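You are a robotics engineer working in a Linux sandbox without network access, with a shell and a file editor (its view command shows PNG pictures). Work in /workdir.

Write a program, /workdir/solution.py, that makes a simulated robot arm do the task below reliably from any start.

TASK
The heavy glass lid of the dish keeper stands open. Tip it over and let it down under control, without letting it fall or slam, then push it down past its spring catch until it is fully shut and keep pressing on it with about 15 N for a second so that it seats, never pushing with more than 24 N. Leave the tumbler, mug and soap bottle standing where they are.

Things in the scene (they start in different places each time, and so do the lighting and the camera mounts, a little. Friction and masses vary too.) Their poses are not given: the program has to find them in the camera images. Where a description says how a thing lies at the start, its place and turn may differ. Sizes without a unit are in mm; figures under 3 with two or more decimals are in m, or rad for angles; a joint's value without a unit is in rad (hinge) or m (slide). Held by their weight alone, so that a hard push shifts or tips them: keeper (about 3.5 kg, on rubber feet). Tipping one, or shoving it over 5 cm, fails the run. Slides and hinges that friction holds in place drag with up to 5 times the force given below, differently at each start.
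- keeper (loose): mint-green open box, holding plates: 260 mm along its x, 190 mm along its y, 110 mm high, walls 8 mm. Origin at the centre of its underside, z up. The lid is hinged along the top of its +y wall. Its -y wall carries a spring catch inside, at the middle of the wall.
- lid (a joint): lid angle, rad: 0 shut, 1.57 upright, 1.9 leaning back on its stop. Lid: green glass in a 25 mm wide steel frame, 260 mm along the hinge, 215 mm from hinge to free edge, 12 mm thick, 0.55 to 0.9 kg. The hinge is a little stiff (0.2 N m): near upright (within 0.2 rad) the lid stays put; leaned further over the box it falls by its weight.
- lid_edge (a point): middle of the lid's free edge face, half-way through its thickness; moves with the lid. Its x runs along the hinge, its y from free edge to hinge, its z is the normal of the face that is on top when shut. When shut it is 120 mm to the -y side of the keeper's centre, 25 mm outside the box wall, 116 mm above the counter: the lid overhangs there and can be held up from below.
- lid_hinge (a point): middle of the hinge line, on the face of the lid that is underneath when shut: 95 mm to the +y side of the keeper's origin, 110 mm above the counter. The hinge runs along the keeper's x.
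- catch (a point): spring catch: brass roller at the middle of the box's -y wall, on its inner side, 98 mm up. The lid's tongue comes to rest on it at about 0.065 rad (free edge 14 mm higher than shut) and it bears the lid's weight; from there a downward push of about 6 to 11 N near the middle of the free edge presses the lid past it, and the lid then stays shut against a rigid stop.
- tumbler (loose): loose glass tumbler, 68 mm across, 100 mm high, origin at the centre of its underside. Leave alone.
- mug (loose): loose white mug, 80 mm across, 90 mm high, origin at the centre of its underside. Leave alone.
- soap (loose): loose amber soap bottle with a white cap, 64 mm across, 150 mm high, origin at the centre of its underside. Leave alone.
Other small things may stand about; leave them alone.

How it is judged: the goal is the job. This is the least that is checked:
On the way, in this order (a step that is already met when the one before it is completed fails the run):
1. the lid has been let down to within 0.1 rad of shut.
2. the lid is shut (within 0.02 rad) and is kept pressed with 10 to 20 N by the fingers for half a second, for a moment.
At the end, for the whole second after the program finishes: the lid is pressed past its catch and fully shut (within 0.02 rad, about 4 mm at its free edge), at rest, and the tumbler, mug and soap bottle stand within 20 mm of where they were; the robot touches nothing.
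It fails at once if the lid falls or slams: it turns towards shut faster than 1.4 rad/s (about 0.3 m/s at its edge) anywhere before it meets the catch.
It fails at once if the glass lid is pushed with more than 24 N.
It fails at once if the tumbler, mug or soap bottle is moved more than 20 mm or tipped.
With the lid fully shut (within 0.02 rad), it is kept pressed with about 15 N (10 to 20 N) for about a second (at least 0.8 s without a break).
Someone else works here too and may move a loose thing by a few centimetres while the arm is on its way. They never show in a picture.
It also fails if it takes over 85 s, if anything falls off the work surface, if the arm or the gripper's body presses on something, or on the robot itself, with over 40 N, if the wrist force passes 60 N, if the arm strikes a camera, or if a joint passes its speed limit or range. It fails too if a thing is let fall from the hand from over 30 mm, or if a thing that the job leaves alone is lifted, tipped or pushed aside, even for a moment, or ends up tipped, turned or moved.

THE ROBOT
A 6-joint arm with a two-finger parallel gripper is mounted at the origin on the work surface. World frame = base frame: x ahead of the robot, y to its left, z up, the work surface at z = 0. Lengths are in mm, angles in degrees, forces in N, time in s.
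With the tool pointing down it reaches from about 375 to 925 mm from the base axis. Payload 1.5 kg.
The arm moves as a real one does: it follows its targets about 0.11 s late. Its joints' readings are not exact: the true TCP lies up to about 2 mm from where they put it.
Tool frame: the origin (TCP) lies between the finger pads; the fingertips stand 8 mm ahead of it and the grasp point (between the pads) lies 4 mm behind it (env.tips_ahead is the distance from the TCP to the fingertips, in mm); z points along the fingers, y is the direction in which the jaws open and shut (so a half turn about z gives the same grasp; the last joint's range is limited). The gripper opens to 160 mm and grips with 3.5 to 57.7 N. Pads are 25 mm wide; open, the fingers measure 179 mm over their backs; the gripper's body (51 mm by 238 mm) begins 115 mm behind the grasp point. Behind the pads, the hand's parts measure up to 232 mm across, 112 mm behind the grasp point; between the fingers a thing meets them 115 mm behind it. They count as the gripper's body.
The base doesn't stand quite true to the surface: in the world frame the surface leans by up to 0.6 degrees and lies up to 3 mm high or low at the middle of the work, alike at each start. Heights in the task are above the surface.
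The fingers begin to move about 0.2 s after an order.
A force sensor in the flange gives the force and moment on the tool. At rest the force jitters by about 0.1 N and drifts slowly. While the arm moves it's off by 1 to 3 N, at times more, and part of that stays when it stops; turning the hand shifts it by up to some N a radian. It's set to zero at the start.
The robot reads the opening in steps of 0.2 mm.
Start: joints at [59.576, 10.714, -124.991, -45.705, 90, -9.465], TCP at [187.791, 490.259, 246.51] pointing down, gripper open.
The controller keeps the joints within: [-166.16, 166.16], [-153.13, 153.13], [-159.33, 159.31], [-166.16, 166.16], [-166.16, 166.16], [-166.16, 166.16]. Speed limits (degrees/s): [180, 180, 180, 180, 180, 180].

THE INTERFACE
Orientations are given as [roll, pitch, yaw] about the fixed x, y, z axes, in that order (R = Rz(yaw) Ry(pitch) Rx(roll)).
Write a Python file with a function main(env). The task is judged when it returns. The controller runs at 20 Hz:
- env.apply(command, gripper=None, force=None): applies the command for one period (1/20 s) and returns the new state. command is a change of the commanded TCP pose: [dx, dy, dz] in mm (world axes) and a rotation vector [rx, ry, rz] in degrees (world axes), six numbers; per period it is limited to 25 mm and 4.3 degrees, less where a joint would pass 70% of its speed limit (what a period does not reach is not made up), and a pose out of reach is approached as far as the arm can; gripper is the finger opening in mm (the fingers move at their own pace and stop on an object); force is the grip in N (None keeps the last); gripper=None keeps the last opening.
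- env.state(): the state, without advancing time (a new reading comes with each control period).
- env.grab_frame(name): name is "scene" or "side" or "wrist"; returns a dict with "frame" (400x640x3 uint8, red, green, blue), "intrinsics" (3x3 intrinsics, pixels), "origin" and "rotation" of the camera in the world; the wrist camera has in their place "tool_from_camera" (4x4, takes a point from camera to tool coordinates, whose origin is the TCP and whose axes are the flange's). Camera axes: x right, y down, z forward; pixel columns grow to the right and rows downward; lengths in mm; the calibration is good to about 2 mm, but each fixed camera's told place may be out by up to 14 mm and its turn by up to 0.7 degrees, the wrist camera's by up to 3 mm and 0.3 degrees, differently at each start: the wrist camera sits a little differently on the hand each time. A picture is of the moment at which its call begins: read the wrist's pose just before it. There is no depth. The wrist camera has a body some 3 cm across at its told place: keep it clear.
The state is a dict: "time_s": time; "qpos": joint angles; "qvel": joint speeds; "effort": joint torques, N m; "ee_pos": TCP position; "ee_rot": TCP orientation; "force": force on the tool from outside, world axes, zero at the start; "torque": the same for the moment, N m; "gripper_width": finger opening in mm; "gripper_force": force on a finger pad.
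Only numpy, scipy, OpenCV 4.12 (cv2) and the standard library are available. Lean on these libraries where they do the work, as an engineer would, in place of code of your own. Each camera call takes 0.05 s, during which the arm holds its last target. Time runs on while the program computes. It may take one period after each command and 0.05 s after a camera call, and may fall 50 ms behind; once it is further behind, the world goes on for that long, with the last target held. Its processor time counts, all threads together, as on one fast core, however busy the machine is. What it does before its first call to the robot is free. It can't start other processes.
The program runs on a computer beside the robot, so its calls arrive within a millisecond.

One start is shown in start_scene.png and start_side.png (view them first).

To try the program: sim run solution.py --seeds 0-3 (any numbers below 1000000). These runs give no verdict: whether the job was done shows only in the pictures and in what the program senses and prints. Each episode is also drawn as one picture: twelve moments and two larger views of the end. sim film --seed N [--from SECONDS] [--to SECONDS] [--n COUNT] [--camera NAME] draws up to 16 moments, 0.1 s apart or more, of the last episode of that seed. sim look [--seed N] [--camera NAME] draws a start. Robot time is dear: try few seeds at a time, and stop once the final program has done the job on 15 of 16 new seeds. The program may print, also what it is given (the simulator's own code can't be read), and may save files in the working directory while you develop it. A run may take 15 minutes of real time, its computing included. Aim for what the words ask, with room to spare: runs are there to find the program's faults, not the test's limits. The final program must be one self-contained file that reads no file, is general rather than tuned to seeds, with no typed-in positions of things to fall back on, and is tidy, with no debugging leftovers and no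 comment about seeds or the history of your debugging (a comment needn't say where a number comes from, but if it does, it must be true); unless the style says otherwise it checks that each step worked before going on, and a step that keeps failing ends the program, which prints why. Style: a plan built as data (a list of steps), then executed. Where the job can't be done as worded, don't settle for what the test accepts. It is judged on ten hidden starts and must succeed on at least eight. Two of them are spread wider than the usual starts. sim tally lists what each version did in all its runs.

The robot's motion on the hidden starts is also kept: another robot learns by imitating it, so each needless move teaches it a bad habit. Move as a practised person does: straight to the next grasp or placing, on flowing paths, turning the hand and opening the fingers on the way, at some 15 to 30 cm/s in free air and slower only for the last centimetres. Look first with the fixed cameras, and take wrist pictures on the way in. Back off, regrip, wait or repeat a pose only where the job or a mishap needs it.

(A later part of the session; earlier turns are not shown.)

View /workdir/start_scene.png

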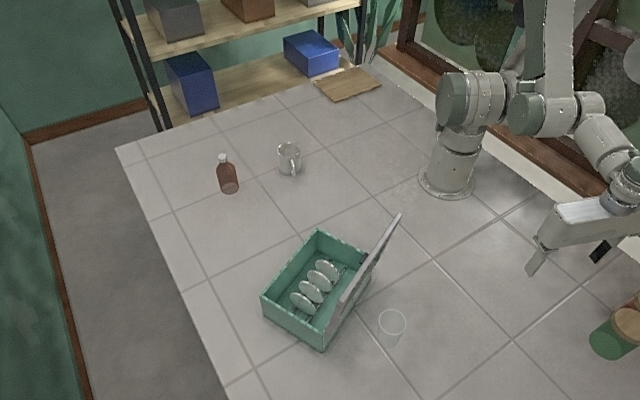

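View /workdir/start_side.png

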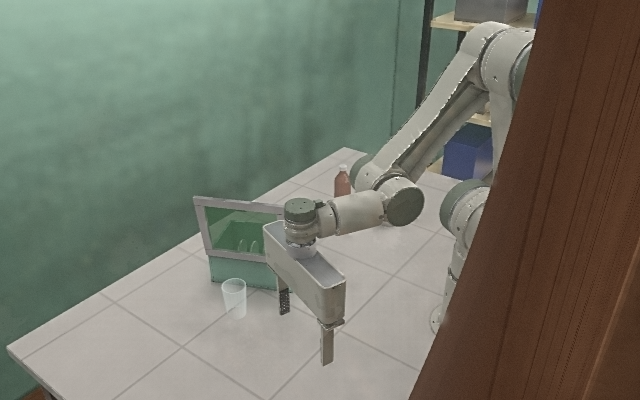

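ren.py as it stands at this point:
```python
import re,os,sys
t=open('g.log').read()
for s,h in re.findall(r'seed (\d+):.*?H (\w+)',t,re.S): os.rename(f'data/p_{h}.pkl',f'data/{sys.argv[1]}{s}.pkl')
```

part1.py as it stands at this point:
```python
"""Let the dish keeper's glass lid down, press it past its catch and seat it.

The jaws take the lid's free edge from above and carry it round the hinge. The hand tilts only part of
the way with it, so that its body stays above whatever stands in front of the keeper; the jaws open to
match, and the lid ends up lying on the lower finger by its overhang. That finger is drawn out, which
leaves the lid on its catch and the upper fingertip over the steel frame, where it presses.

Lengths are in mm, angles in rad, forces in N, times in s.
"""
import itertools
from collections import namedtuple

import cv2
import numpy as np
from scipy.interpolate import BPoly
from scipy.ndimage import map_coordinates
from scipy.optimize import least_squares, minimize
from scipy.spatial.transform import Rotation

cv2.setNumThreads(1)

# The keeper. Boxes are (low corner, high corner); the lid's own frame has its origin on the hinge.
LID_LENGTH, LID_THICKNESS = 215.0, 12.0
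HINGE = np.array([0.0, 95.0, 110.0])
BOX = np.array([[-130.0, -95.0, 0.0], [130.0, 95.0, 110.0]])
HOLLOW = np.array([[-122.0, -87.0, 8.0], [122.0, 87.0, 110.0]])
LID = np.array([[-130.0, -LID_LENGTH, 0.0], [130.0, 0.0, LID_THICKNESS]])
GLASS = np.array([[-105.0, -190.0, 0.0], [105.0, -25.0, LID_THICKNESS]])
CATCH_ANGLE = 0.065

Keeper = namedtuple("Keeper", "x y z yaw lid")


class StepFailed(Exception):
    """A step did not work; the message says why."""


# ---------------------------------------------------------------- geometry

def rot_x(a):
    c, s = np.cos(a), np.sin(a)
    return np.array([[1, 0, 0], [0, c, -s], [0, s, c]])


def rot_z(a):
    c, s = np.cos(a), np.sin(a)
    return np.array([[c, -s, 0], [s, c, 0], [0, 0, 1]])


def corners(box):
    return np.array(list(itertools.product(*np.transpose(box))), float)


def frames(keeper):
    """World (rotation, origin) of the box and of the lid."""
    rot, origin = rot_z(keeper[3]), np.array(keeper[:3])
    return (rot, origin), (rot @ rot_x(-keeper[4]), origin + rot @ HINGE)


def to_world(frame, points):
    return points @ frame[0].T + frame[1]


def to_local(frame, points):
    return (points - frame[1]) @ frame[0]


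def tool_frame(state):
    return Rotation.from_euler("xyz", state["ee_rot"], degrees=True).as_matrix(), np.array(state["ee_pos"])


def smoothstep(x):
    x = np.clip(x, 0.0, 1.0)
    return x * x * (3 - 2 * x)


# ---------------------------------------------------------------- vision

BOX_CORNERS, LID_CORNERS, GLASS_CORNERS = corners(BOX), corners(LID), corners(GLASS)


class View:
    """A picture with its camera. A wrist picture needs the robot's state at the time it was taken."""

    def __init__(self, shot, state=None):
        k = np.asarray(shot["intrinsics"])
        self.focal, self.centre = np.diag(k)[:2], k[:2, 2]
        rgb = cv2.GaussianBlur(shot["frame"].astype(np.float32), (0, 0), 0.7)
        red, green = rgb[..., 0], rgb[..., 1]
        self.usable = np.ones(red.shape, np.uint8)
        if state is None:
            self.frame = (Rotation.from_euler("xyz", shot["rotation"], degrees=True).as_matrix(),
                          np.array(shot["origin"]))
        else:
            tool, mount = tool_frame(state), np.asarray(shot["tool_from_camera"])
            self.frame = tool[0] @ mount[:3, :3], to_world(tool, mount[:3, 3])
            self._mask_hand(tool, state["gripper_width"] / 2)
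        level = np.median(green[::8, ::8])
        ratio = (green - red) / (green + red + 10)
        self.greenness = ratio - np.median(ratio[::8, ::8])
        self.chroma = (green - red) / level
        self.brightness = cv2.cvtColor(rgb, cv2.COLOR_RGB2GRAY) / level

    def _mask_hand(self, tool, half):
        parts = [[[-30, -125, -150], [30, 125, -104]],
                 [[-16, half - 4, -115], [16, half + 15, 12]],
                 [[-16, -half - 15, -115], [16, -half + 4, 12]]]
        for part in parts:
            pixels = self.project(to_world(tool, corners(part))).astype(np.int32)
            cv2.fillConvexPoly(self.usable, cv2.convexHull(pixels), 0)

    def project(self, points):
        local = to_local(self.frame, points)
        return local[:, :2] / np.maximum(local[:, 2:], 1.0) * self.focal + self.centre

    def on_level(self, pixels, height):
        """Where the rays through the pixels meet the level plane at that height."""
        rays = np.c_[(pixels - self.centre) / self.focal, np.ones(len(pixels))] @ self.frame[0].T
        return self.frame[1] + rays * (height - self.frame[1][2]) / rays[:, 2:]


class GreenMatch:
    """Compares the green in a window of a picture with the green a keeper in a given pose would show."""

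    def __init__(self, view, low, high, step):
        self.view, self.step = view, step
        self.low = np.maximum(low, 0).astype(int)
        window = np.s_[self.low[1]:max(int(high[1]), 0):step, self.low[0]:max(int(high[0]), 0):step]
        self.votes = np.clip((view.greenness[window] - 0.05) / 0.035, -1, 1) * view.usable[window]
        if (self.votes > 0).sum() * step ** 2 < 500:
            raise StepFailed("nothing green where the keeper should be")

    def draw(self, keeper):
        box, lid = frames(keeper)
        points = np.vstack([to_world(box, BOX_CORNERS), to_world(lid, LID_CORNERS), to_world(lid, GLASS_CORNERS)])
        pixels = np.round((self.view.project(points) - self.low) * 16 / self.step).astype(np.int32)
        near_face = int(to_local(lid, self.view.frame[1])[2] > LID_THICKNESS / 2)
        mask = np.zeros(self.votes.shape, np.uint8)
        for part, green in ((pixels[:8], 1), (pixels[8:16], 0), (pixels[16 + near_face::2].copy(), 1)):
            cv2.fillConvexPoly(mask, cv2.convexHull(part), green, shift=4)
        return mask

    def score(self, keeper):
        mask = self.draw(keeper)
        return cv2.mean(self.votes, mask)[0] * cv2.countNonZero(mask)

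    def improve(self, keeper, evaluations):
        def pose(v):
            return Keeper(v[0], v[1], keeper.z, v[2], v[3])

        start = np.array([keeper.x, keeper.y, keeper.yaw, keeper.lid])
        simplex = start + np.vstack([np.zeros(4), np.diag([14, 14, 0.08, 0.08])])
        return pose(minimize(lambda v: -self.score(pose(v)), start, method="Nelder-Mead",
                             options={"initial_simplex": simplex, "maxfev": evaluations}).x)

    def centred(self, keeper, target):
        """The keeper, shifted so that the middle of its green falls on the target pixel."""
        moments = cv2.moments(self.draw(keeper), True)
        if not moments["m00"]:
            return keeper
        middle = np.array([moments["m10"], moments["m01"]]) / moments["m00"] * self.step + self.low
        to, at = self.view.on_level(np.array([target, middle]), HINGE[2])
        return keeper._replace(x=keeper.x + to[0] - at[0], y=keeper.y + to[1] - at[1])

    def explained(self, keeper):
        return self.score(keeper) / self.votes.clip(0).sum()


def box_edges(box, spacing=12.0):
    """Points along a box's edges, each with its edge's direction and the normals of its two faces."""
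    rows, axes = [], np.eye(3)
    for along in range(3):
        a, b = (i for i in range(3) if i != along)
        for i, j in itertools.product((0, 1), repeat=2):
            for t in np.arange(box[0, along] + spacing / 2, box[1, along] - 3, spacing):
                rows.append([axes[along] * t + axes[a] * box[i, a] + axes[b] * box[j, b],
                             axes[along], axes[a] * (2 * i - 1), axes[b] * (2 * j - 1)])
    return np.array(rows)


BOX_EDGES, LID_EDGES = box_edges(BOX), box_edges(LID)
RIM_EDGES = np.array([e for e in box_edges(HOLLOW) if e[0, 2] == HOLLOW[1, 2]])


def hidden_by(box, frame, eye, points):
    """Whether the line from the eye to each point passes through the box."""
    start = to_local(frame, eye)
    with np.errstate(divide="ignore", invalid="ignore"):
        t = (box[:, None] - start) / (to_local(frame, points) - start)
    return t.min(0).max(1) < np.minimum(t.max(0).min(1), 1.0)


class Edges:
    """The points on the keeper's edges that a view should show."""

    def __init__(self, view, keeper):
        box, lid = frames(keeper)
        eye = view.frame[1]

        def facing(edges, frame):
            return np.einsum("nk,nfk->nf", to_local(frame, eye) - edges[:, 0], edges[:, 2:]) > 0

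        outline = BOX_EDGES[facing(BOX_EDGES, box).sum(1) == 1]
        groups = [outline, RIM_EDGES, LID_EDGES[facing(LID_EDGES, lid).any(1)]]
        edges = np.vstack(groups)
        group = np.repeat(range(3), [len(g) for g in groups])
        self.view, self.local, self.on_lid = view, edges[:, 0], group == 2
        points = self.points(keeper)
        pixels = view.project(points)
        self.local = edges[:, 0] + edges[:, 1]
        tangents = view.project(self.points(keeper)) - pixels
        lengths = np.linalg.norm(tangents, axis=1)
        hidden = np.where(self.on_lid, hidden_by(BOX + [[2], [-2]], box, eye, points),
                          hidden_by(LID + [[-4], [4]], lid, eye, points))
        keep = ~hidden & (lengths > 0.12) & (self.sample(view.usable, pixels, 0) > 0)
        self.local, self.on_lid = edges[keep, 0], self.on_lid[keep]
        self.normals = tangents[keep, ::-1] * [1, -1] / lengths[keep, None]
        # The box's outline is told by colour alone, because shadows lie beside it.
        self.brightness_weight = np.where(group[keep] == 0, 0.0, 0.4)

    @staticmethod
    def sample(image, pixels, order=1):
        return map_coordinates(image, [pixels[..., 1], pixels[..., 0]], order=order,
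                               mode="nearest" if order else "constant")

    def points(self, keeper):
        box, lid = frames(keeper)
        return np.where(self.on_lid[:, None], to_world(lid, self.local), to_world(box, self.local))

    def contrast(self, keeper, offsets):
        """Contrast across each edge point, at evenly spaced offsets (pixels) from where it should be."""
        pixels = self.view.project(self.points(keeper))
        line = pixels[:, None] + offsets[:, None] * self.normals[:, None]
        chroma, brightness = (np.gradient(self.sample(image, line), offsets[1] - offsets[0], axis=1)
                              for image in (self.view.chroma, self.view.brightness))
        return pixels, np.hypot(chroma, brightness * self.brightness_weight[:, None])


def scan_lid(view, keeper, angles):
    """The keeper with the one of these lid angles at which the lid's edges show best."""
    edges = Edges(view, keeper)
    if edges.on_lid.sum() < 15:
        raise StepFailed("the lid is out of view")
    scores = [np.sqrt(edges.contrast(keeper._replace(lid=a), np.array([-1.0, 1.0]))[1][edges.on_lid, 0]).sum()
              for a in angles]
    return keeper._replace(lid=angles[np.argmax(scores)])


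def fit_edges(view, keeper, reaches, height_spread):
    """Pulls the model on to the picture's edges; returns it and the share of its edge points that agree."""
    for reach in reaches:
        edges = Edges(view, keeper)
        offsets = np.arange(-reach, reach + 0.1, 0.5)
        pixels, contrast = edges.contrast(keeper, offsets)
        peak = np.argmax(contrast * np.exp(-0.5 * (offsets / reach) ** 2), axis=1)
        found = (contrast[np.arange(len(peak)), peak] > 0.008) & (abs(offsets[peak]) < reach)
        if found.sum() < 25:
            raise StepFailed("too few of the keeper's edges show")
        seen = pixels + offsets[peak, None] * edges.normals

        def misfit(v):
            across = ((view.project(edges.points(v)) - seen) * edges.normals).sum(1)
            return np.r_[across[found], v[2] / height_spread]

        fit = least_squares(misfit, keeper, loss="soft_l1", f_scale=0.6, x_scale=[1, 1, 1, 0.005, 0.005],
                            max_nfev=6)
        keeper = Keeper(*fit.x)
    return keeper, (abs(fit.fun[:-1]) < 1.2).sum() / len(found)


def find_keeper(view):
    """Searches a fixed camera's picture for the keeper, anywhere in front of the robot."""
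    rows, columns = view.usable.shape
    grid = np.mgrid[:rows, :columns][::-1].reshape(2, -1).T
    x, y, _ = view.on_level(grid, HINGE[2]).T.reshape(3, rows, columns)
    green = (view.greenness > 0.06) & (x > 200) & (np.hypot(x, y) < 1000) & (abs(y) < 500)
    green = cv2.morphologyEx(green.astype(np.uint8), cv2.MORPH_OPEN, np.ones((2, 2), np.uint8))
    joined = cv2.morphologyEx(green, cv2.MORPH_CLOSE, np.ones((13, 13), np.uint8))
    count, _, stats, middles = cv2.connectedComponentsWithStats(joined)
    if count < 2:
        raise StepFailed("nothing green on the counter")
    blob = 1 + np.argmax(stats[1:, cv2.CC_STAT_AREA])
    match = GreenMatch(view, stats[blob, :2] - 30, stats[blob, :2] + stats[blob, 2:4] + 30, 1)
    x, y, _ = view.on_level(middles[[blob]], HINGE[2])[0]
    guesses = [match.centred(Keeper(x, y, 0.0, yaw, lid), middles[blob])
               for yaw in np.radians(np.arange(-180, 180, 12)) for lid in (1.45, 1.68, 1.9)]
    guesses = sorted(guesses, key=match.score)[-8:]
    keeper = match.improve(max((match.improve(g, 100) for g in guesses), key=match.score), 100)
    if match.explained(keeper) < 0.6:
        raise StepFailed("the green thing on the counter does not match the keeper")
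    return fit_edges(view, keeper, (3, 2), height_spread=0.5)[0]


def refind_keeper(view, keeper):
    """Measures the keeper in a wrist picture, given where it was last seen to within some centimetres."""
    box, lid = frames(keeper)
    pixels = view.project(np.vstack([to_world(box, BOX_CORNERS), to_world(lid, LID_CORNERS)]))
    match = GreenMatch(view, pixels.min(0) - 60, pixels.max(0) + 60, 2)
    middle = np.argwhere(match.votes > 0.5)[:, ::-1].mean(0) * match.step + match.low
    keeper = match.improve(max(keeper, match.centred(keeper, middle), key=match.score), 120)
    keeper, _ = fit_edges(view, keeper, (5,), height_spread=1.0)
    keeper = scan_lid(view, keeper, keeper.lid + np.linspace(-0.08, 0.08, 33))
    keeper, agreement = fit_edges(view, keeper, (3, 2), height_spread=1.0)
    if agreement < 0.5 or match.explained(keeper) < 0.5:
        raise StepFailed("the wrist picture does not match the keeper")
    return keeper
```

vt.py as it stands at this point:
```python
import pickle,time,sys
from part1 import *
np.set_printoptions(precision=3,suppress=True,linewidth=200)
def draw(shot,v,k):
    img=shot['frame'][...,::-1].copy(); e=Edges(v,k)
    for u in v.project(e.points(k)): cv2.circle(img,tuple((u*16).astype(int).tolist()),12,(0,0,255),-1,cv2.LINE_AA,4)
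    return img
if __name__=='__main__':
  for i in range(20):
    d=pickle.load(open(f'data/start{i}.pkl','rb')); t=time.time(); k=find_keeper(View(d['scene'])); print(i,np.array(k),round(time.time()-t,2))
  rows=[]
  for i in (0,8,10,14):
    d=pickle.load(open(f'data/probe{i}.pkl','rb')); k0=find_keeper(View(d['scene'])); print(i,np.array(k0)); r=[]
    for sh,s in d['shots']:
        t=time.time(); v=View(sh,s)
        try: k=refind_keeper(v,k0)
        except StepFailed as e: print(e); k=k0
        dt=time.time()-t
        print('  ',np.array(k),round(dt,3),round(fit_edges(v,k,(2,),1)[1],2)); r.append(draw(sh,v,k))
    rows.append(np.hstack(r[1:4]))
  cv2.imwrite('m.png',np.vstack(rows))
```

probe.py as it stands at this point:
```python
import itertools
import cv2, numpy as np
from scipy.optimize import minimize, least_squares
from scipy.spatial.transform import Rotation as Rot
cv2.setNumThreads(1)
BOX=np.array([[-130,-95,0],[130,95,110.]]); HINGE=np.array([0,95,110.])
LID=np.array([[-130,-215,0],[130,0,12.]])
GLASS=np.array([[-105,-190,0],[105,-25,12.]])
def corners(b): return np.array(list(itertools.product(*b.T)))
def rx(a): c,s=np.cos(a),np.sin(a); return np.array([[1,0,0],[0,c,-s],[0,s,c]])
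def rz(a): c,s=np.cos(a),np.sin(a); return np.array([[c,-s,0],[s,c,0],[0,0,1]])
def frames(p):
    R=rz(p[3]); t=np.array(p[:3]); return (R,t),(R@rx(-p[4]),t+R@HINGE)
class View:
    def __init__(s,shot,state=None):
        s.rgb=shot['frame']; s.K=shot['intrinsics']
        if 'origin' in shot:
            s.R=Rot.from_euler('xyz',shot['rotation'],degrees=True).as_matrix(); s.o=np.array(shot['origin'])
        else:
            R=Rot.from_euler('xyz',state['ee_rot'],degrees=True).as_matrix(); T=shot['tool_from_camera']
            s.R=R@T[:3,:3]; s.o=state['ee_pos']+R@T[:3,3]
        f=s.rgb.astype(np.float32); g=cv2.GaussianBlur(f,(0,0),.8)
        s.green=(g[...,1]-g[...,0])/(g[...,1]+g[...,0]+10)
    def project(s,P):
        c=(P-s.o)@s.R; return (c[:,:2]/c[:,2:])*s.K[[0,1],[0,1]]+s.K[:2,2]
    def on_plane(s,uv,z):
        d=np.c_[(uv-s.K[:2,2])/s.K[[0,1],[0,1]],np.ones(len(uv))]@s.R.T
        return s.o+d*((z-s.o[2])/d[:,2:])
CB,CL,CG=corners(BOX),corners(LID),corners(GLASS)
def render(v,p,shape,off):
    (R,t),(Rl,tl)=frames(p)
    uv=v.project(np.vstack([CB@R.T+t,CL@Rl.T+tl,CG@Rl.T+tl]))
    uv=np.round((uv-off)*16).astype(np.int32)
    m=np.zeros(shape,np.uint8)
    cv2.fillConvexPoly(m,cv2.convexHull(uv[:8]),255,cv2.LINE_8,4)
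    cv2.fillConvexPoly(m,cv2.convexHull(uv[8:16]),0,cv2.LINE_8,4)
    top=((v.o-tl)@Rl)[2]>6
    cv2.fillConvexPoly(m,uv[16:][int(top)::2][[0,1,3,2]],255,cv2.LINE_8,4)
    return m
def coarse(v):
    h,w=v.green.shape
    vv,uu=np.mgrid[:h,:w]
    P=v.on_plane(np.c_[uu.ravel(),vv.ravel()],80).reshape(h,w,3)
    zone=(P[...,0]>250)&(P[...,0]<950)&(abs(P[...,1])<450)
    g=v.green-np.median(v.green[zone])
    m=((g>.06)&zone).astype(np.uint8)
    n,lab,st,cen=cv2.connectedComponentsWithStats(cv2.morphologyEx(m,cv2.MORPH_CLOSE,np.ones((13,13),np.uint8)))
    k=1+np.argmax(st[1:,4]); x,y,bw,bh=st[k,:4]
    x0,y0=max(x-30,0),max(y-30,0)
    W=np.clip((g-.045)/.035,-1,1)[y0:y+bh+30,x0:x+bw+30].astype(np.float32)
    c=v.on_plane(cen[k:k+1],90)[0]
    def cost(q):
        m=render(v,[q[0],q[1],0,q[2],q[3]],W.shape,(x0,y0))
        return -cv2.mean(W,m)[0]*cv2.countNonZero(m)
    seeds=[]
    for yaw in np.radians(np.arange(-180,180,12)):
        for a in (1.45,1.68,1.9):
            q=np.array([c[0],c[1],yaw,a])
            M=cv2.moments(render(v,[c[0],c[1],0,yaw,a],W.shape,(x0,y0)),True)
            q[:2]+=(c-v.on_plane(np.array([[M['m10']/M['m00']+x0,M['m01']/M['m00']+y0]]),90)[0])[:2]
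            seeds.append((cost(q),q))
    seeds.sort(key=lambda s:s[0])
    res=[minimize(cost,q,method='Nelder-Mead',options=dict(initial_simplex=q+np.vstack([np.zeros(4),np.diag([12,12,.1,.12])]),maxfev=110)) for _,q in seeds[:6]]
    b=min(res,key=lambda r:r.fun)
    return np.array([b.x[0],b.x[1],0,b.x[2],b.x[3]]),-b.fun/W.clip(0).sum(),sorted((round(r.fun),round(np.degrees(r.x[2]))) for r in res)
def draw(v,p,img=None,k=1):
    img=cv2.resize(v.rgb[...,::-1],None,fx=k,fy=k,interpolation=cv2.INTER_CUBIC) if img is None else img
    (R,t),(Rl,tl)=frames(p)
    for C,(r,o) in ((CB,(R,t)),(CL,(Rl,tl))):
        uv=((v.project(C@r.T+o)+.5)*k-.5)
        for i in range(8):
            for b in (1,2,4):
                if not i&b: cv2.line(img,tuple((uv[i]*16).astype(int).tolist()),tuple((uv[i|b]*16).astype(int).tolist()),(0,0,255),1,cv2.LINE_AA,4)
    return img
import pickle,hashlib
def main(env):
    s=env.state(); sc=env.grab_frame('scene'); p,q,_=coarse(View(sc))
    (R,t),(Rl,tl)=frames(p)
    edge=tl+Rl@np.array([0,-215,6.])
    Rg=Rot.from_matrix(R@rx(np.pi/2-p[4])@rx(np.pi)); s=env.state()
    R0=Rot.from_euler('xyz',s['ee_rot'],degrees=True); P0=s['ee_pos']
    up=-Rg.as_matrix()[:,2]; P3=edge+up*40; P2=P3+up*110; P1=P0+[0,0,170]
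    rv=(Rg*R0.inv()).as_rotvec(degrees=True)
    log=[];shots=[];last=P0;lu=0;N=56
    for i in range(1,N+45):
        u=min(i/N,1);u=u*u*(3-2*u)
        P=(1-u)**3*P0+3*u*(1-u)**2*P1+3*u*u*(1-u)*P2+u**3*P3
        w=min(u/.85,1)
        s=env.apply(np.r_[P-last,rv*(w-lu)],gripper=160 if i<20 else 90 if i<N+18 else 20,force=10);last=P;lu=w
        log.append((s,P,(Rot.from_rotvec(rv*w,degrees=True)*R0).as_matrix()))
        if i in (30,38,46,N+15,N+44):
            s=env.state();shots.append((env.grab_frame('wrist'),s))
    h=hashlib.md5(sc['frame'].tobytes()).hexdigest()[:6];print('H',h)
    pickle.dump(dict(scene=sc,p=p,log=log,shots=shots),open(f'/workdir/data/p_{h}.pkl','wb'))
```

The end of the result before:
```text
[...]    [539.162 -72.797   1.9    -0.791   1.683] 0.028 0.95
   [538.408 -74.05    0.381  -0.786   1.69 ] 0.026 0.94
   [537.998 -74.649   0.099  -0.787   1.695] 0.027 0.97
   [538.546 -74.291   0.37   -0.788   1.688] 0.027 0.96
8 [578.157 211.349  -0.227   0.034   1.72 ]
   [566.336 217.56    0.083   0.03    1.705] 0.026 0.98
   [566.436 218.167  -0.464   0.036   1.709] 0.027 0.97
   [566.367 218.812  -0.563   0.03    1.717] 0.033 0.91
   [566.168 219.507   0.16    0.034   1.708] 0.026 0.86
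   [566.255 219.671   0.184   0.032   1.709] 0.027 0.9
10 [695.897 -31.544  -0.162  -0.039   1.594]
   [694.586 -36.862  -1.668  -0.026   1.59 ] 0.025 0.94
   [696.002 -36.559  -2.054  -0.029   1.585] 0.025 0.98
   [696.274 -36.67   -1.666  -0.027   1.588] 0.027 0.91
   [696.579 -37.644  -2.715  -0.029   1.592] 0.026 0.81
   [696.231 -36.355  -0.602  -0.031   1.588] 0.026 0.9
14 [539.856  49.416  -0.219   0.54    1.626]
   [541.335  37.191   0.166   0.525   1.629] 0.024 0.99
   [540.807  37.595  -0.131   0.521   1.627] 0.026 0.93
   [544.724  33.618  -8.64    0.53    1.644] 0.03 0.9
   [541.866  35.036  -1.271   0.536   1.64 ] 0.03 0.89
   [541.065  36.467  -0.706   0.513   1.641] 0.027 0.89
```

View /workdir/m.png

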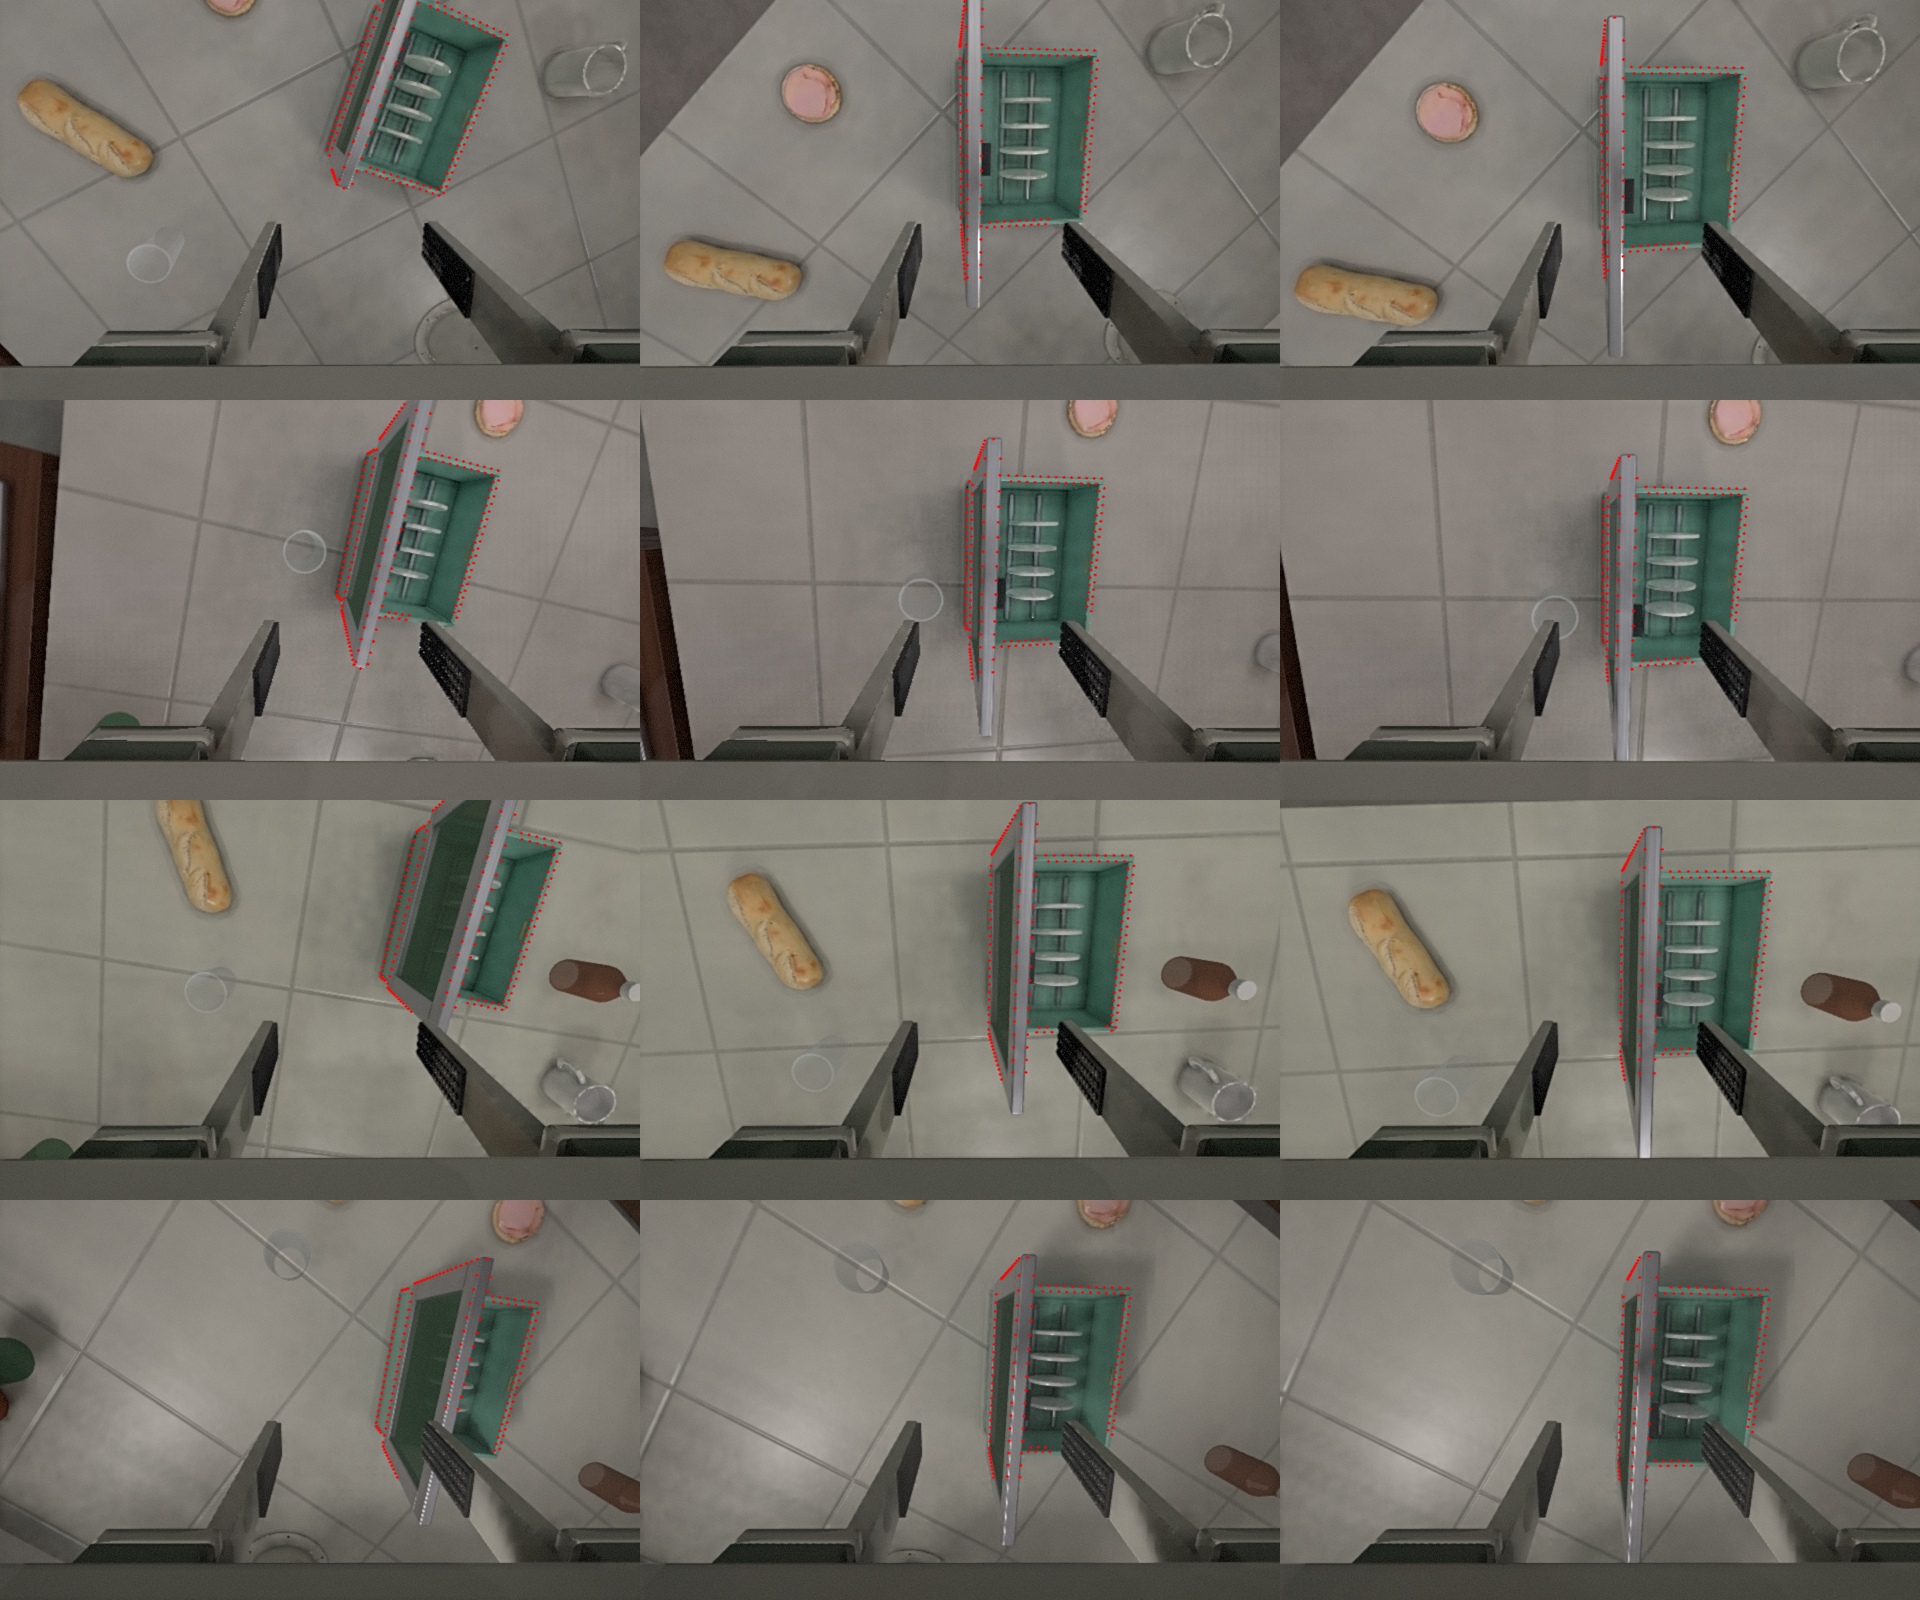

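```bash
cd /workdir; python3 - <<'E'
s=open('part1.py').read()
s=s.replace('''        # The box's outline is told by colour alone, because shadows lie beside it.
        self.brightness_weight = np.where(group[keep] == 0, 0.0, 0.4)
''','''        inwards = view.project(to_world(box, BOX.mean(0)[None])) - pixels[keep]
        self.normals *= np.where((self.normals * inwards).sum(1) < 0, -1, 1)[:, None]
        self.group = group[keep]
''')
s=s.replace('''        return pixels, np.hypot(chroma, brightness * self.brightness_weight[:, None])
''','''        # The outline turns green inwards, the rim differs from the walls in shade, the lid shows either way.
        by_group = [chroma.clip(0), 0.4 * abs(brightness), np.hypot(chroma, 0.4 * brightness)]
        return pixels, np.choose(self.group[:, None], by_group)
''')
s=s.replace('''            return np.r_[across[found], v[2] / height_spread]
''','''            # The pull towards the counter's level is shared over many terms so the robust loss leaves it whole.
            return np.r_[across[found], np.full(100, v[2] / height_spread / 10)]
''').replace("(abs(fit.fun[:-1]) < 1.2).sum()","(abs(fit.fun[:found.sum()]) < 1.2).sum()")
s=s.replace("fit_edges(view, keeper, (5,), height_spread=1.0)","fit_edges(view, keeper, (5,), height_spread=0.3)")
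open('part1.py','w').write(s)
E
OMP_NUM_THREADS=1 python3 vt.py | tail -30
python3 - <<'E'
import pickle,numpy as np
from part1 import *
Q=[];X=[];RR=[]
for i in (0,8,10,14):
    for s,_,_ in pickle.load(open(f'data/probe{i}.pkl','rb'))['log']: Q.append(np.radians(s['qpos']));X.append(s['ee_pos']);RR.append(tool_frame(s)[0])
Q=np.array(Q);X=np.array(X);RR=np.array(RR)
def ry(a): return Rotation.from_rotvec([0,a,0]).as_matrix()
A=[];err=0
for q,R in zip(Q,RR):
    B=rot_z(q[0]); a2=q[1];a3=q[1]-q[2];a4=a3+q[3]
    z=np.array([0,0,1.])
    A.append(np.c_[z,B@ry(a2)@z,B@ry(a3)@z,B@ry(a4)@z,B[:,1],R[:,2],B[:,0]])
    err=max(err,abs(R[:,2]@(B@ry(a4)@z)))
A=np.vstack(A);c=np.linalg.lstsq(A,X.ravel(),rcond=None)[0];print(c,abs(A@c-X.ravel()).max(),err)
E
```

```text
14 [539.852  49.534  -0.2     0.54    1.626] 0.18
15 [672.074  63.917  -0.631  -0.041   1.611] 0.18
16 [511.839 177.699  -0.519  -0.037   1.63 ] 0.19
17 [517.821 -60.108  -0.108  -0.264   1.507] 0.18
18 [575.304   8.603  -0.542  -0.318   1.741] 0.18
19 [631.908   9.231  -0.09   -0.779   1.549] 0.18
0 [522.896 -81.639   0.137  -0.791   1.7  ]
   [538.479 -73.467   0.643  -0.796   1.688] 0.047 0.97
   [538.876 -73.228   1.097  -0.789   1.684] 0.046 0.92
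   [538.391 -74.076   0.264  -0.787   1.689] 0.043 0.94
   [538.065 -74.65    0.085  -0.786   1.692] 0.045 0.94
   [538.544 -74.371   0.272  -0.788   1.688] 0.045 0.96
8 [578.209 211.426  -0.195   0.034   1.72 ]
   [566.346 217.661   0.084   0.03    1.705] 0.043 0.98
   [566.459 218.191  -0.393   0.035   1.709] 0.046 0.97
   [566.247 218.909  -0.374   0.031   1.716] 0.044 0.91
   [566.146 219.371   0.082   0.035   1.709] 0.044 0.85
   [566.209 219.911   0.303   0.032   1.708] 0.042 0.9
10 [695.91  -31.496  -0.143  -0.039   1.594]
   [694.541 -36.457  -0.94   -0.026   1.591] 0.045 0.94
   [696.044 -36.312  -1.451  -0.029   1.585] 0.045 0.97
   [696.008 -36.255  -0.905  -0.024   1.588] 0.048 0.89
   [696.342 -36.755  -1.094  -0.03    1.59 ] 0.044 0.86
   [696.167 -36.172  -0.231  -0.032   1.588] 0.046 0.92
14 [539.852  49.534  -0.2     0.54    1.626]
   [541.206  37.379   0.163   0.526   1.628] 0.041 0.99
   [540.747  37.625   0.001   0.521   1.627] 0.045 0.93
   [541.937  35.365  -1.822   0.54    1.638] 0.041 0.79
   [541.683  35.531  -1.389   0.533   1.637] 0.041 0.89
   [541.014  36.964  -0.134   0.519   1.632] 0.041 0.82
[ 3.39560000e+02  4.20470000e+02  3.33940000e+02  2.06470000e+02
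  8.63300000e+01  2.67170000e+02 -4.02407394e-13] 7.958078640513122e-13 7.072648844412401e-16
```

```bash
cd /workdir; cat > part2.py <<'E'


# ---------------------------------------------------------------- the hand

PERIOD = 0.05
ARM_LAG = 0.11
FINGER_LEAD = 3                # periods by which finger orders go ahead of the arm's, as the fingers start later
START_TARGET = (np.array([187.791, 490.259, 246.51]), rot_z(np.radians(69.041)) @ rot_x(np.pi))

CRUISE_SPEED, LANDING_SPEED, ACCELERATION = 280.0, 90.0, 500.0
LOOK_DISTANCES = (210.0, 75.0)  # how far from the grasp, along the path, the wrist pictures are taken
APPROACH_OPENING = 100.0
GRASP_DEPTH, FINAL_DEPTH = 28.0, 23.0  # length of lower finger past the lid's edge, first and last
MAX_TILT = np.radians(30)      # keeps the gripper's body higher than the soap bottle
PRESS_TILT = np.radians(15)
LID_SPEED, LID_ACCELERATION = 0.5, 0.9
PLAY = 4.0                     # free play of the lid between the jaws at the end of its arc
PRESS_INSET, PRESS_OPENING = 13.0, 32.0
PINCH_GRIP, CARRY_GRIP, PRESS_GRIP = 4.0, 9.0, 25.0
PRESS_FORCE, SEAT_TIME = 15.0, 1.2

Hand = namedtuple("Hand", "position rotation opening")


def timed(length, speed, acceleration):
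    """Progress from 0 to 1, one value a period, easing in and out of a steady speed."""
    ramp = min(speed / acceleration, np.sqrt(length / acceleration))
    total = max(length / speed + ramp, 2 * ramp, PERIOD)
    t = np.linspace(0, total, int(np.ceil(total / PERIOD)) + 1)
    rate = smoothstep(t / ramp) * smoothstep((total - t) / ramp)
    progress = np.cumsum(rate[1:] + rate[:-1])
    return progress / progress[-1]


def turn_between(a, b, share):
    return Rotation.from_rotvec(share * Rotation.from_matrix(b @ a.T).as_rotvec()).as_matrix() @ a


class Arm:
    """Turns absolute hand targets into the controller's increments."""

    def __init__(self, env):
        self.env = env
        self.position, self.rotation = START_TARGET
        self.state = env.state()
        self.forces = [np.array(self.state["force"])]
        self.zero = np.zeros(3)

    def step(self, position, rotation, opening=None, grip=None):
        move = position - self.position
        move *= min(1.0, 20.0 / max(np.linalg.norm(move), 1e-9))
        turn = Rotation.from_matrix(rotation @ self.rotation.T).as_rotvec(degrees=True)
        turn *= min(1.0, 4.0 / max(np.linalg.norm(turn), 1e-9))
        self.state = self.env.apply(np.r_[move, turn], gripper=opening, force=grip)
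        self.position = self.position + move
        self.rotation = Rotation.from_rotvec(turn, degrees=True).as_matrix() @ self.rotation
        self.forces.append(np.array(self.state["force"]))

    def hold(self, opening=None, grip=None):
        self.step(self.position, self.rotation, opening, grip)

    def tare(self, readings=3):
        self.zero = np.mean(self.forces[-readings:], axis=0)

    @property
    def force(self):
        return self.forces[-1] - self.zero

    def wrist_view(self):
        state = self.env.state()
        return View(self.env.grab_frame("wrist"), state)


# ---------------------------------------------------------------- the job

class Job:
    """The steps and their checks. Each raises StepFailed if it cannot go on."""

    def __init__(self, env):
        self.env, self.arm = env, Arm(env)
        self.keeper = None
        self.sightings = []

    # Hand poses. The lower finger is the one on the lid's underside.

    def hand(self, upper_tip, tilt, opening):
        """The hand tilted towards the keeper's front, its upper pad's tip at a point of the box's frame."""
        box, _ = frames(self.keeper)
        rotation = rot_x(tilt + np.pi)
        position = upper_tip + rotation @ [0, opening / 2, -self.env.tips_ahead]
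        return Hand(to_world(box, position), box[0] @ rotation, opening)

    def cradle(self, angle):
        """Upper tip, tilt and opening that hold the lid's edge between the jaws at that lid angle."""
        lean = np.pi / 2 - angle
        tilt = MAX_TILT * np.tanh(lean / MAX_TILT)
        slant = lean - tilt
        progress = np.clip(slant / (np.pi / 2 - CATCH_ANGLE - MAX_TILT), 0, 1)
        # The depth shrinks on the way, so the edge slides off the pad's slope rather than wedging into it.
        depth = GRASP_DEPTH + (FINAL_DEPTH - GRASP_DEPTH) * progress
        opening = (LID_THICKNESS + PLAY * np.sqrt(progress) + depth * np.sin(abs(slant))) / np.cos(slant)
        edge = HINGE + rot_x(-angle) @ [0, -LID_LENGTH, 0]
        return edge + rot_x(tilt) @ [0, opening, -depth], tilt, opening

    def grasp_pose(self):
        return self.hand(*self.cradle(self.keeper.lid))

    def press_point(self, angle, above=0.0):
        return HINGE + rot_x(-angle) @ [0, PRESS_INSET - LID_LENGTH, LID_THICKNESS + above]

    def upper_tip(self):
        """Where the upper pad's tip is now, in the box's frame."""
        state = self.arm.state
        tip = to_world(tool_frame(state), np.array([0, -state["gripper_width"] / 2, self.env.tips_ahead]))
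        return to_local(frames(self.keeper)[0], tip)

    def follow(self, hands, grip, limit):
        """Runs through hand poses, one a period, stopping if the hand meets more force than the limit."""
        for i, hand in enumerate(hands):
            self.arm.step(hand.position, hand.rotation, hands[min(i + FINGER_LEAD, len(hands) - 1)].opening, grip)
            if np.linalg.norm(self.arm.force) > limit:
                raise StepFailed(f"the hand met {np.linalg.norm(self.arm.force):.0f} N")

    def look_again(self):
        """Updates the keeper from a wrist picture, averaging with earlier ones unless it has been moved."""
        seen = refind_keeper(self.arm.wrist_view(), self.keeper)
        if np.any(abs(np.subtract(seen, self.keeper)) > [5, 5, 5, 0.04, 0.04]):
            self.sightings = []
        self.sightings.append(seen)
        self.keeper = Keeper(*np.mean(self.sightings, axis=0))

    # Steps

    def find(self):
        self.keeper = find_keeper(View(self.env.grab_frame("scene")))

    def check_open(self):
        if not 1.1 < self.keeper.lid < 2.05:
            raise StepFailed(f"the lid is not standing open (it is at {self.keeper.lid:.2f} rad)")

    def reach(self):
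        """One curve up, over and down astride the lid's edge, steered by wrist pictures on the way."""
        arm, planned = self.arm, self.grasp_pose()
        start, start_rotation = arm.position, arm.rotation
        back = -planned.rotation[:, 2]
        over = planned.position + 125 * back
        rise = np.r_[0.85 * start[:2] + 0.15 * over[:2], over[2]]
        controls = np.array([start, rise, over, planned.position + 105 * back, planned.position])
        path = BPoly(controls[:, None], [0, 1])(np.linspace(0, 1, 300))
        along = np.r_[0, np.cumsum(np.linalg.norm(np.diff(path, axis=0), axis=1))]
        length, looks = along[-1], list(LOOK_DISTANCES)
        done, speed = 0.0, 0.0
        shift, shift_rate, goal_rotation = np.zeros(3), np.zeros(3), planned.rotation
        while True:
            if looks and length - done < looks[0]:
                looks.pop(0)
                try:
                    self.look_again()
                except StepFailed:
                    if not looks and not self.sightings:
                        raise
                arm.tare()
            goal = self.grasp_pose()
            pending = goal.position - planned.position - shift
            shift_rate += 0.45 * (4.5 * pending - shift_rate)
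            shift = shift + shift_rate * PERIOD
            goal_rotation = turn_between(goal_rotation, goal.rotation, 0.25)
            left = length - done
            if left < 0.2 and np.linalg.norm(pending) < 0.7:
                return
            speed = min(speed + ACCELERATION * PERIOD, CRUISE_SPEED,
                        LANDING_SPEED + 1.5 * max(left - 30, 0), np.sqrt(0.7 * ACCELERATION * left))
            done = min(done + speed * PERIOD, length)
            position = np.array([np.interp(done, along, axis) for axis in path.T]) + shift
            turned = smoothstep(done / max(length - 80, length / 2))
            arm.step(position, turn_between(start_rotation, goal_rotation, turned), APPROACH_OPENING, PINCH_GRIP)
            if left < 60 and arm.force @ back > 8:
                raise StepFailed("a finger met something on the way down")

    def back_up(self):
        """Opens the jaws and lifts them clear of the standing lid, then looks at it again."""
        arm = self.arm
        start, rotation = arm.position, arm.rotation
        lift = max(self.grasp_pose().position[2] + 70 - start[2], 10)
        for share in timed(lift, 150, ACCELERATION):
            arm.step(start - rotation[:, 2] * lift * share, rotation, APPROACH_OPENING)
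        self.look_again()

    def pinch(self):
        """Shuts the jaws lightly on the edge, making sure meanwhile that the keeper is still in its place."""
        arm = self.arm
        self.look_again()
        goal, start, rotation = self.grasp_pose(), arm.position, arm.rotation
        distance = np.linalg.norm(goal.position - start)
        if distance > 5:
            for share in timed(distance, 80, ACCELERATION):
                arm.step(start + (goal.position - start) * share, turn_between(rotation, goal.rotation, share))
        for _ in range(30):
            arm.step((arm.position + goal.position) / 2, turn_between(arm.rotation, goal.rotation, 0.5),
                     LID_THICKNESS - 6, PINCH_GRIP)
            if arm.state["gripper_width"] < LID_THICKNESS + 4:
                break
        arm.hold()
        arm.hold()

    def check_pinched(self):
        width = self.arm.state["gripper_width"]
        if abs(width - LID_THICKNESS) > 3:
            raise StepFailed(f"the jaws stand at {width:.0f} mm, so they do not hold the lid's edge")

    def lower(self):
        """Carries the edge round the hinge until the lid is on its catch."""
        sweep = self.keeper.lid - CATCH_ANGLE
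        angles = self.keeper.lid - sweep * timed(sweep, LID_SPEED, LID_ACCELERATION)
        self.follow([self.hand(*self.cradle(a)) for a in angles], CARRY_GRIP, 20)

    def check_lowered(self):
        miss = np.linalg.norm(self.upper_tip() - self.cradle(CATCH_ANGLE)[0])
        if miss > 10:
            raise StepFailed(f"the hand ended {miss:.0f} mm from the foot of the lid's arc")

    def draw_out(self):
        """Slides the lower finger from under the lid, which brings the upper one over the frame."""
        tip, tilt, opening = self.cradle(CATCH_ANGLE)
        goal = self.press_point(CATCH_ANGLE, above=PLAY)
        hands = []
        for share in timed(np.linalg.norm(goal - tip), 70, 200):
            late = smoothstep((share - 0.2) / 0.8)
            hands.append(self.hand(tip + (goal - tip) * share, tilt + (PRESS_TILT - tilt) * late,
                                   opening + (PRESS_OPENING - opening) * late))
        self.follow(hands, CARRY_GRIP, 20)

    def press(self):
        """Pushes the lid past its catch under force control and keeps the seating force on it."""
        arm = self.arm
        for _ in range(4):
            arm.hold(grip=PRESS_GRIP)
        arm.tare(2)
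        shut_height = self.press_point(0.0)[2]
        held = 0.0
        for _ in range(int(8 / PERIOD)):
            push, height = arm.force[2], self.upper_tip()[2] - shut_height
            if height < -10:
                raise StepFailed("the fingertip went past where the lid should be")
            held = held + PERIOD if abs(push - PRESS_FORCE) < 2.5 and height < 6 else 0.0
            if held >= SEAT_TIME:
                return
            speed = np.clip(0.7 * (PRESS_FORCE - push), -10, 10)
            arm.step(arm.position - [0, 0, speed * PERIOD], arm.rotation)
        raise StepFailed(f"the lid did not seat: {push:.0f} N on it, {height:.0f} mm above shut")

    def lift_off(self):
        arm = self.arm
        start = arm.position
        for share in timed(70, 160, 400):
            arm.step(start + [0, 0, 70 * share], arm.rotation)

    def check_shut(self):
        view = self.arm.wrist_view()
        keeper = scan_lid(view, self.keeper, np.linspace(-0.03, 0.15, 19))
        print('final',keeper.lid, fit_edges(view, keeper, (3, 2), 1.0))


Step = namedtuple("Step", "name actions check recovery tries")

PLAN = [
    Step("find the keeper", [Job.find], Job.check_open, [], 3),
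    Step("take the lid's edge", [Job.reach, Job.pinch], Job.check_pinched, [Job.back_up], 3),
    Step("let the lid down", [Job.lower], Job.check_lowered, [], 1),
    Step("press the lid shut", [Job.draw_out, Job.press, Job.lift_off], Job.check_shut, [], 1),
]


def run_step(job, step):
    for attempt in range(step.tries):
        try:
            for action in (step.recovery if attempt else []) + step.actions + [step.check]:
                action(job)
            return True
        except StepFailed as failure:
            print(f"{step.name}, try {attempt + 1} of {step.tries}: {failure}")
    return False


def main(env):
    job = Job(env)
    for step in PLAN:
        if not run_step(job, step):
            print(f"Stopped: could not {step.name}.")
            return
    print("The lid is shut and seated.")
E
cat > tail.py <<'E'

import pickle,hashlib,sys
_main=main
class Rec:
    def __init__(s,env): s.env=env;s.tips_ahead=env.tips_ahead;s.log=[];s.shots=[];s.job=None
    def state(s): return s.env.state()
    def apply(s,c,gripper=None,force=None):
        st=s.env.apply(c,gripper=gripper,force=force); f=sys._getframe(1); arm=f.f_locals['self']
        while f.f_code.co_name in('step','hold','follow'): f=f.f_back
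        job=f.f_locals.get('self')
        s.log.append(dict(st,ph=f.f_code.co_name,cmd=arm.position+c[:3],g=gripper,zero=arm.zero,k=tuple(job.keeper))); return st
    def grab_frame(s,n):
        st=s.env.state(); d=s.env.grab_frame(n); s.shots.append((n,d,st)); return d
_re=refind_keeper
def refind_keeper(v,k):
    r=_re(v,k); print('  seen',np.round(r,3)); return r
_fk=find_keeper
def find_keeper(v):
    r=_fk(v); print('  scene',np.round(r,3)); return r
def main(env):
    np.set_printoptions(suppress=True)
    r=Rec(env)
    try: _main(r)
    finally:
        h=hashlib.md5(r.shots[0][1]['frame'].tobytes()).hexdigest()[:6];print('H',h)
        pickle.dump(dict(log=r.log,shots=r.shots),open(f'/workdir/data/p_{h}.pkl','wb'))
E
cat > go.sh <<'E'
cat part1.py part2.py > solution.py; cat solution.py tail.py > dev.py
sim run dev.py --seeds $1 > g.log; cat g.log; python3 ren.py run
E
cat > show.py <<'E'
import pickle,sys
from solution import *
np.set_printoptions(precision=1,suppress=True,linewidth=200,floatmode='fixed')
d=pickle.load(open(f'data/run{sys.argv[1]}.pkl','rb')); st=int(sys.argv[2]); skip=sys.argv[3:] 
for i,s in enumerate(d['log']):
    if i%st or s['ph'] in skip: continue
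    box=frames(s['k'])[0]; T=tool_frame(s); w=s['gripper_width']
    up=to_local(box,to_world(T,np.array([0,-w/2,8])))
    print(f"{s['time_s']:.2f} {s['ph']:8s} tip",up,'lag',(s['ee_pos']-s['cmd'])@box[0],'F',(s['force']-s['zero'])@box[0],'rawz %.1f w %.1f gf %.1f'%(s['force'][2],w,s['gripper_force']), s['g'] and round(s['g'],1))
E
cat part1.py part2.py > solution.py; python3 - <<'E'
from solution import *
def ry(a): return Rotation.from_rotvec([0,a,0]).as_matrix()
def fk(q):
    B=rot_z(q[0]);a3=q[1]-q[2];a4=a3+q[3];z=np.array([0,0,1.])
    tz=B@ry(a4)@rot_z(q[4]-np.pi/2)@np.array([1,0,0.])
    return 339.56*z+B@(420.47*ry(q[1])@z+333.94*ry(a3)@z+206.47*ry(a4)@z)+86.33*B[:,1]+267.17*tz,tz
class E: tips_ahead=8; state=lambda s:dict(force=[0,0,0])
print(fk(np.radians([59.576, 10.714, -124.991, -45.705, 90, -9.465])))
j=Job(E())
for x in (400,450,720,780):
 for y in (-150,260):
  for yaw in (-1,0,.7):
    j.keeper=Keeper(x,y,0,yaw,1.75);q=np.radians([0,10,-100,-20,90]);out=[]
    for a in (1.75,1,.065):
        h=j.hand(*j.cradle(a));r=least_squares(lambda q:np.r_[fk(q)[0]-h.position,300*(fk(q)[1]-h.rotation[:,2])],q);q=r.x;out+=[np.degrees(q).round(),round(r.cost)]
    print(x,y,yaw,*out)
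for a in (1.75,1.57,1.3,1,.6,.3,.065): print(a,j.cradle(a))
h=j.hand(*j.cradle(.065)); print(to_world((h.rotation,h.position),np.array([0,119,-119])))
E
```

```text
(array([187.7921992 , 490.25664673, 246.51133117]), array([ 1.12442280e-16,  1.91469424e-16, -1.00000000e+00]))
400 -150 -1 [ -14.    8. -113.  -23.   83.] 0 [ -48.  -10. -147.  -52.  114.] 0 [ -65.   32. -165. -102.  119.] 0
400 -150 0 [  -8.  -12. -137.  -36.   80.] 0 [ -44.   -1. -123.  -15.  107.] 0 [ -52.   24. -124.  -33.  108.] 0
400 -150 0.7 [ -20.  -33. -151.  -37.   85.] 0 [ -36.    5. -113.   -4.   96.] 0 [ -38.   30. -107.  -18.   96.] 0
400 260 -1 [ 25.  20. -94. -14.  89.] 0 [  19.    8. -154.  -95.   95.] 0 [  14.  113. -172. -224.   99.] 0
400 260 0 [  40.   13. -106.  -23.   82.] 0 [   8.   -1. -140.  -53.  114.] 0 [  -6.   30. -154.  -90.  120.] 0
400 260 0.7 [  44.    0. -125.  -35.   80.] 0 [  10.    3. -122.  -23.  111.] 0 [   1.   26. -125.  -40.  113.] 0
450 -150 -1 [ -13.   14. -105.  -22.   83.] 0 [ -43.   -1. -143.  -58.  113.] 0 [ -58.   35. -159. -103.  120.] 0
450 -150 0 [  -7.   -4. -131.  -38.   80.] 0 [ -40.    5. -118.  -17.  108.] 0 [ -48.   27. -118.  -32.  110.] 0
450 -150 0.7 [ -17.  -21. -147.  -45.   85.] 0 [ -33.   11. -106.   -4.   97.] 0 [-36.  35. -98. -14.  97.] 0
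450 260 -1 [ 24.  25. -86. -11.  88.] 0 [  17.   12. -147.  -92.   96.] 0 [  12.  168. -196. -302.  100.] 0
450 260 0 [  37.   17. -101.  -22.   82.] 0 [   8.    5. -133.  -52.  114.] 0 [  -6.   30. -145.  -82.  120.] 0
450 260 0.7 [  41.    5. -121.  -35.   80.] 0 [   9.    9. -115.  -21.  110.] 0 [   1.   30. -116.  -36.  113.] 0
720 -150 -1 [ -9.  52. -39.   6.  83.] 0 [ -26.   30. -103.  -56.  110.] 0 [ -35.   45. -118.  -86.  117.] 0
720 -150 0 [ -4.  30. -86. -26.  80.] 0 [-27.  36. -75. -10. 111.] 0 [-33.  51. -72. -16. 115.] 0
720 -150 0.7 [  -9.   18. -110.  -45.   84.] 0 [-23.  45. -51.  15. 101.] 0 [-26.  70. -24.  23. 102.] 0
720 260 -1 [17. 71.  0. 26. 87.] 147 [ 10. 121. 104.  51.  99.] 0 [  6. 151. 122.  34. 103.] 0
720 260 0 [ 26.  46. -52.  -4.  81.] 0 [  5.  34. -87. -33. 114.] 0 [ -3.  46. -96. -50. 120.] 0
720 260 0.7 [ 27.  30. -86. -28.  80.] 0 [  6.  42. -62.  -0. 110.] 0 [  0.  59. -54.  -3. 113.] 0
780 -150 -1 [-9. 71. -0. 25. 84.] 41 [-24.  36. -92. -52. 110.] 0 [ -32.   49. -108.  -81.  117.] 0
780 -150 0 [ -4.  37. -72. -20.  80.] 0 [-25.  44. -60.  -4. 112.] 0 [-31.  58. -57.  -9. 115.] 0
780 -150 0.7 [ -8.  25. -99. -41.  83.] 0 [-21.  58. -26.  27. 101.] 0 [-24.  82.   0.  32. 103.] 333
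780 260 -1 [16. 73.  0. 19. 88.] 1404 [  9. 118.  92.  42.  99.] 0 [  5. 146. 112.  28. 103.] 0
780 260 0 [ 24.  57. -31.   6.  81.] 0 [  4.  42. -73. -27. 114.] 0 [ -3.  52. -82. -43. 120.] 0
780 260 0.7 [ 25.  37. -75. -24.  80.] 0 [  6.  52. -42.  10. 110.] 0 [  0.  71. -28.  12. 113.] 0
1.75 (array([  0.        , 140.52279117, 291.88047311]), np.float64(-0.1725195191668107), np.float64(12.187427172854932))
1.57 (array([  0.        , 106.85118311, 297.0094967 ]), np.float64(0.0007963261809152774), np.float64(12.000100025967239))
1.3 (array([  0.        ,  57.16037645, 293.39063457]), np.float64(0.24898317323229252), np.float64(13.20754083369033))
1 (array([  0.        ,   6.28012623, 273.30974207]), np.float64(0.417271302912645), np.float64(17.95493261351222))
0.6 (array([  0.        , -44.15508431, 223.10129349]), np.float64(0.4985336486241827), np.float64(29.664303709349497))
0.3 (array([  0.        , -60.17031909, 174.2324935 ]), np.float64(0.5154974943062106), np.float64(44.04283510761029))
0.065 (array([  0.        , -52.8696625 , 135.65894682]), np.float64(0.5202820358138079), np.float64(63.66690599834485))
[939.04416774  71.1761109  170.87111939]
```

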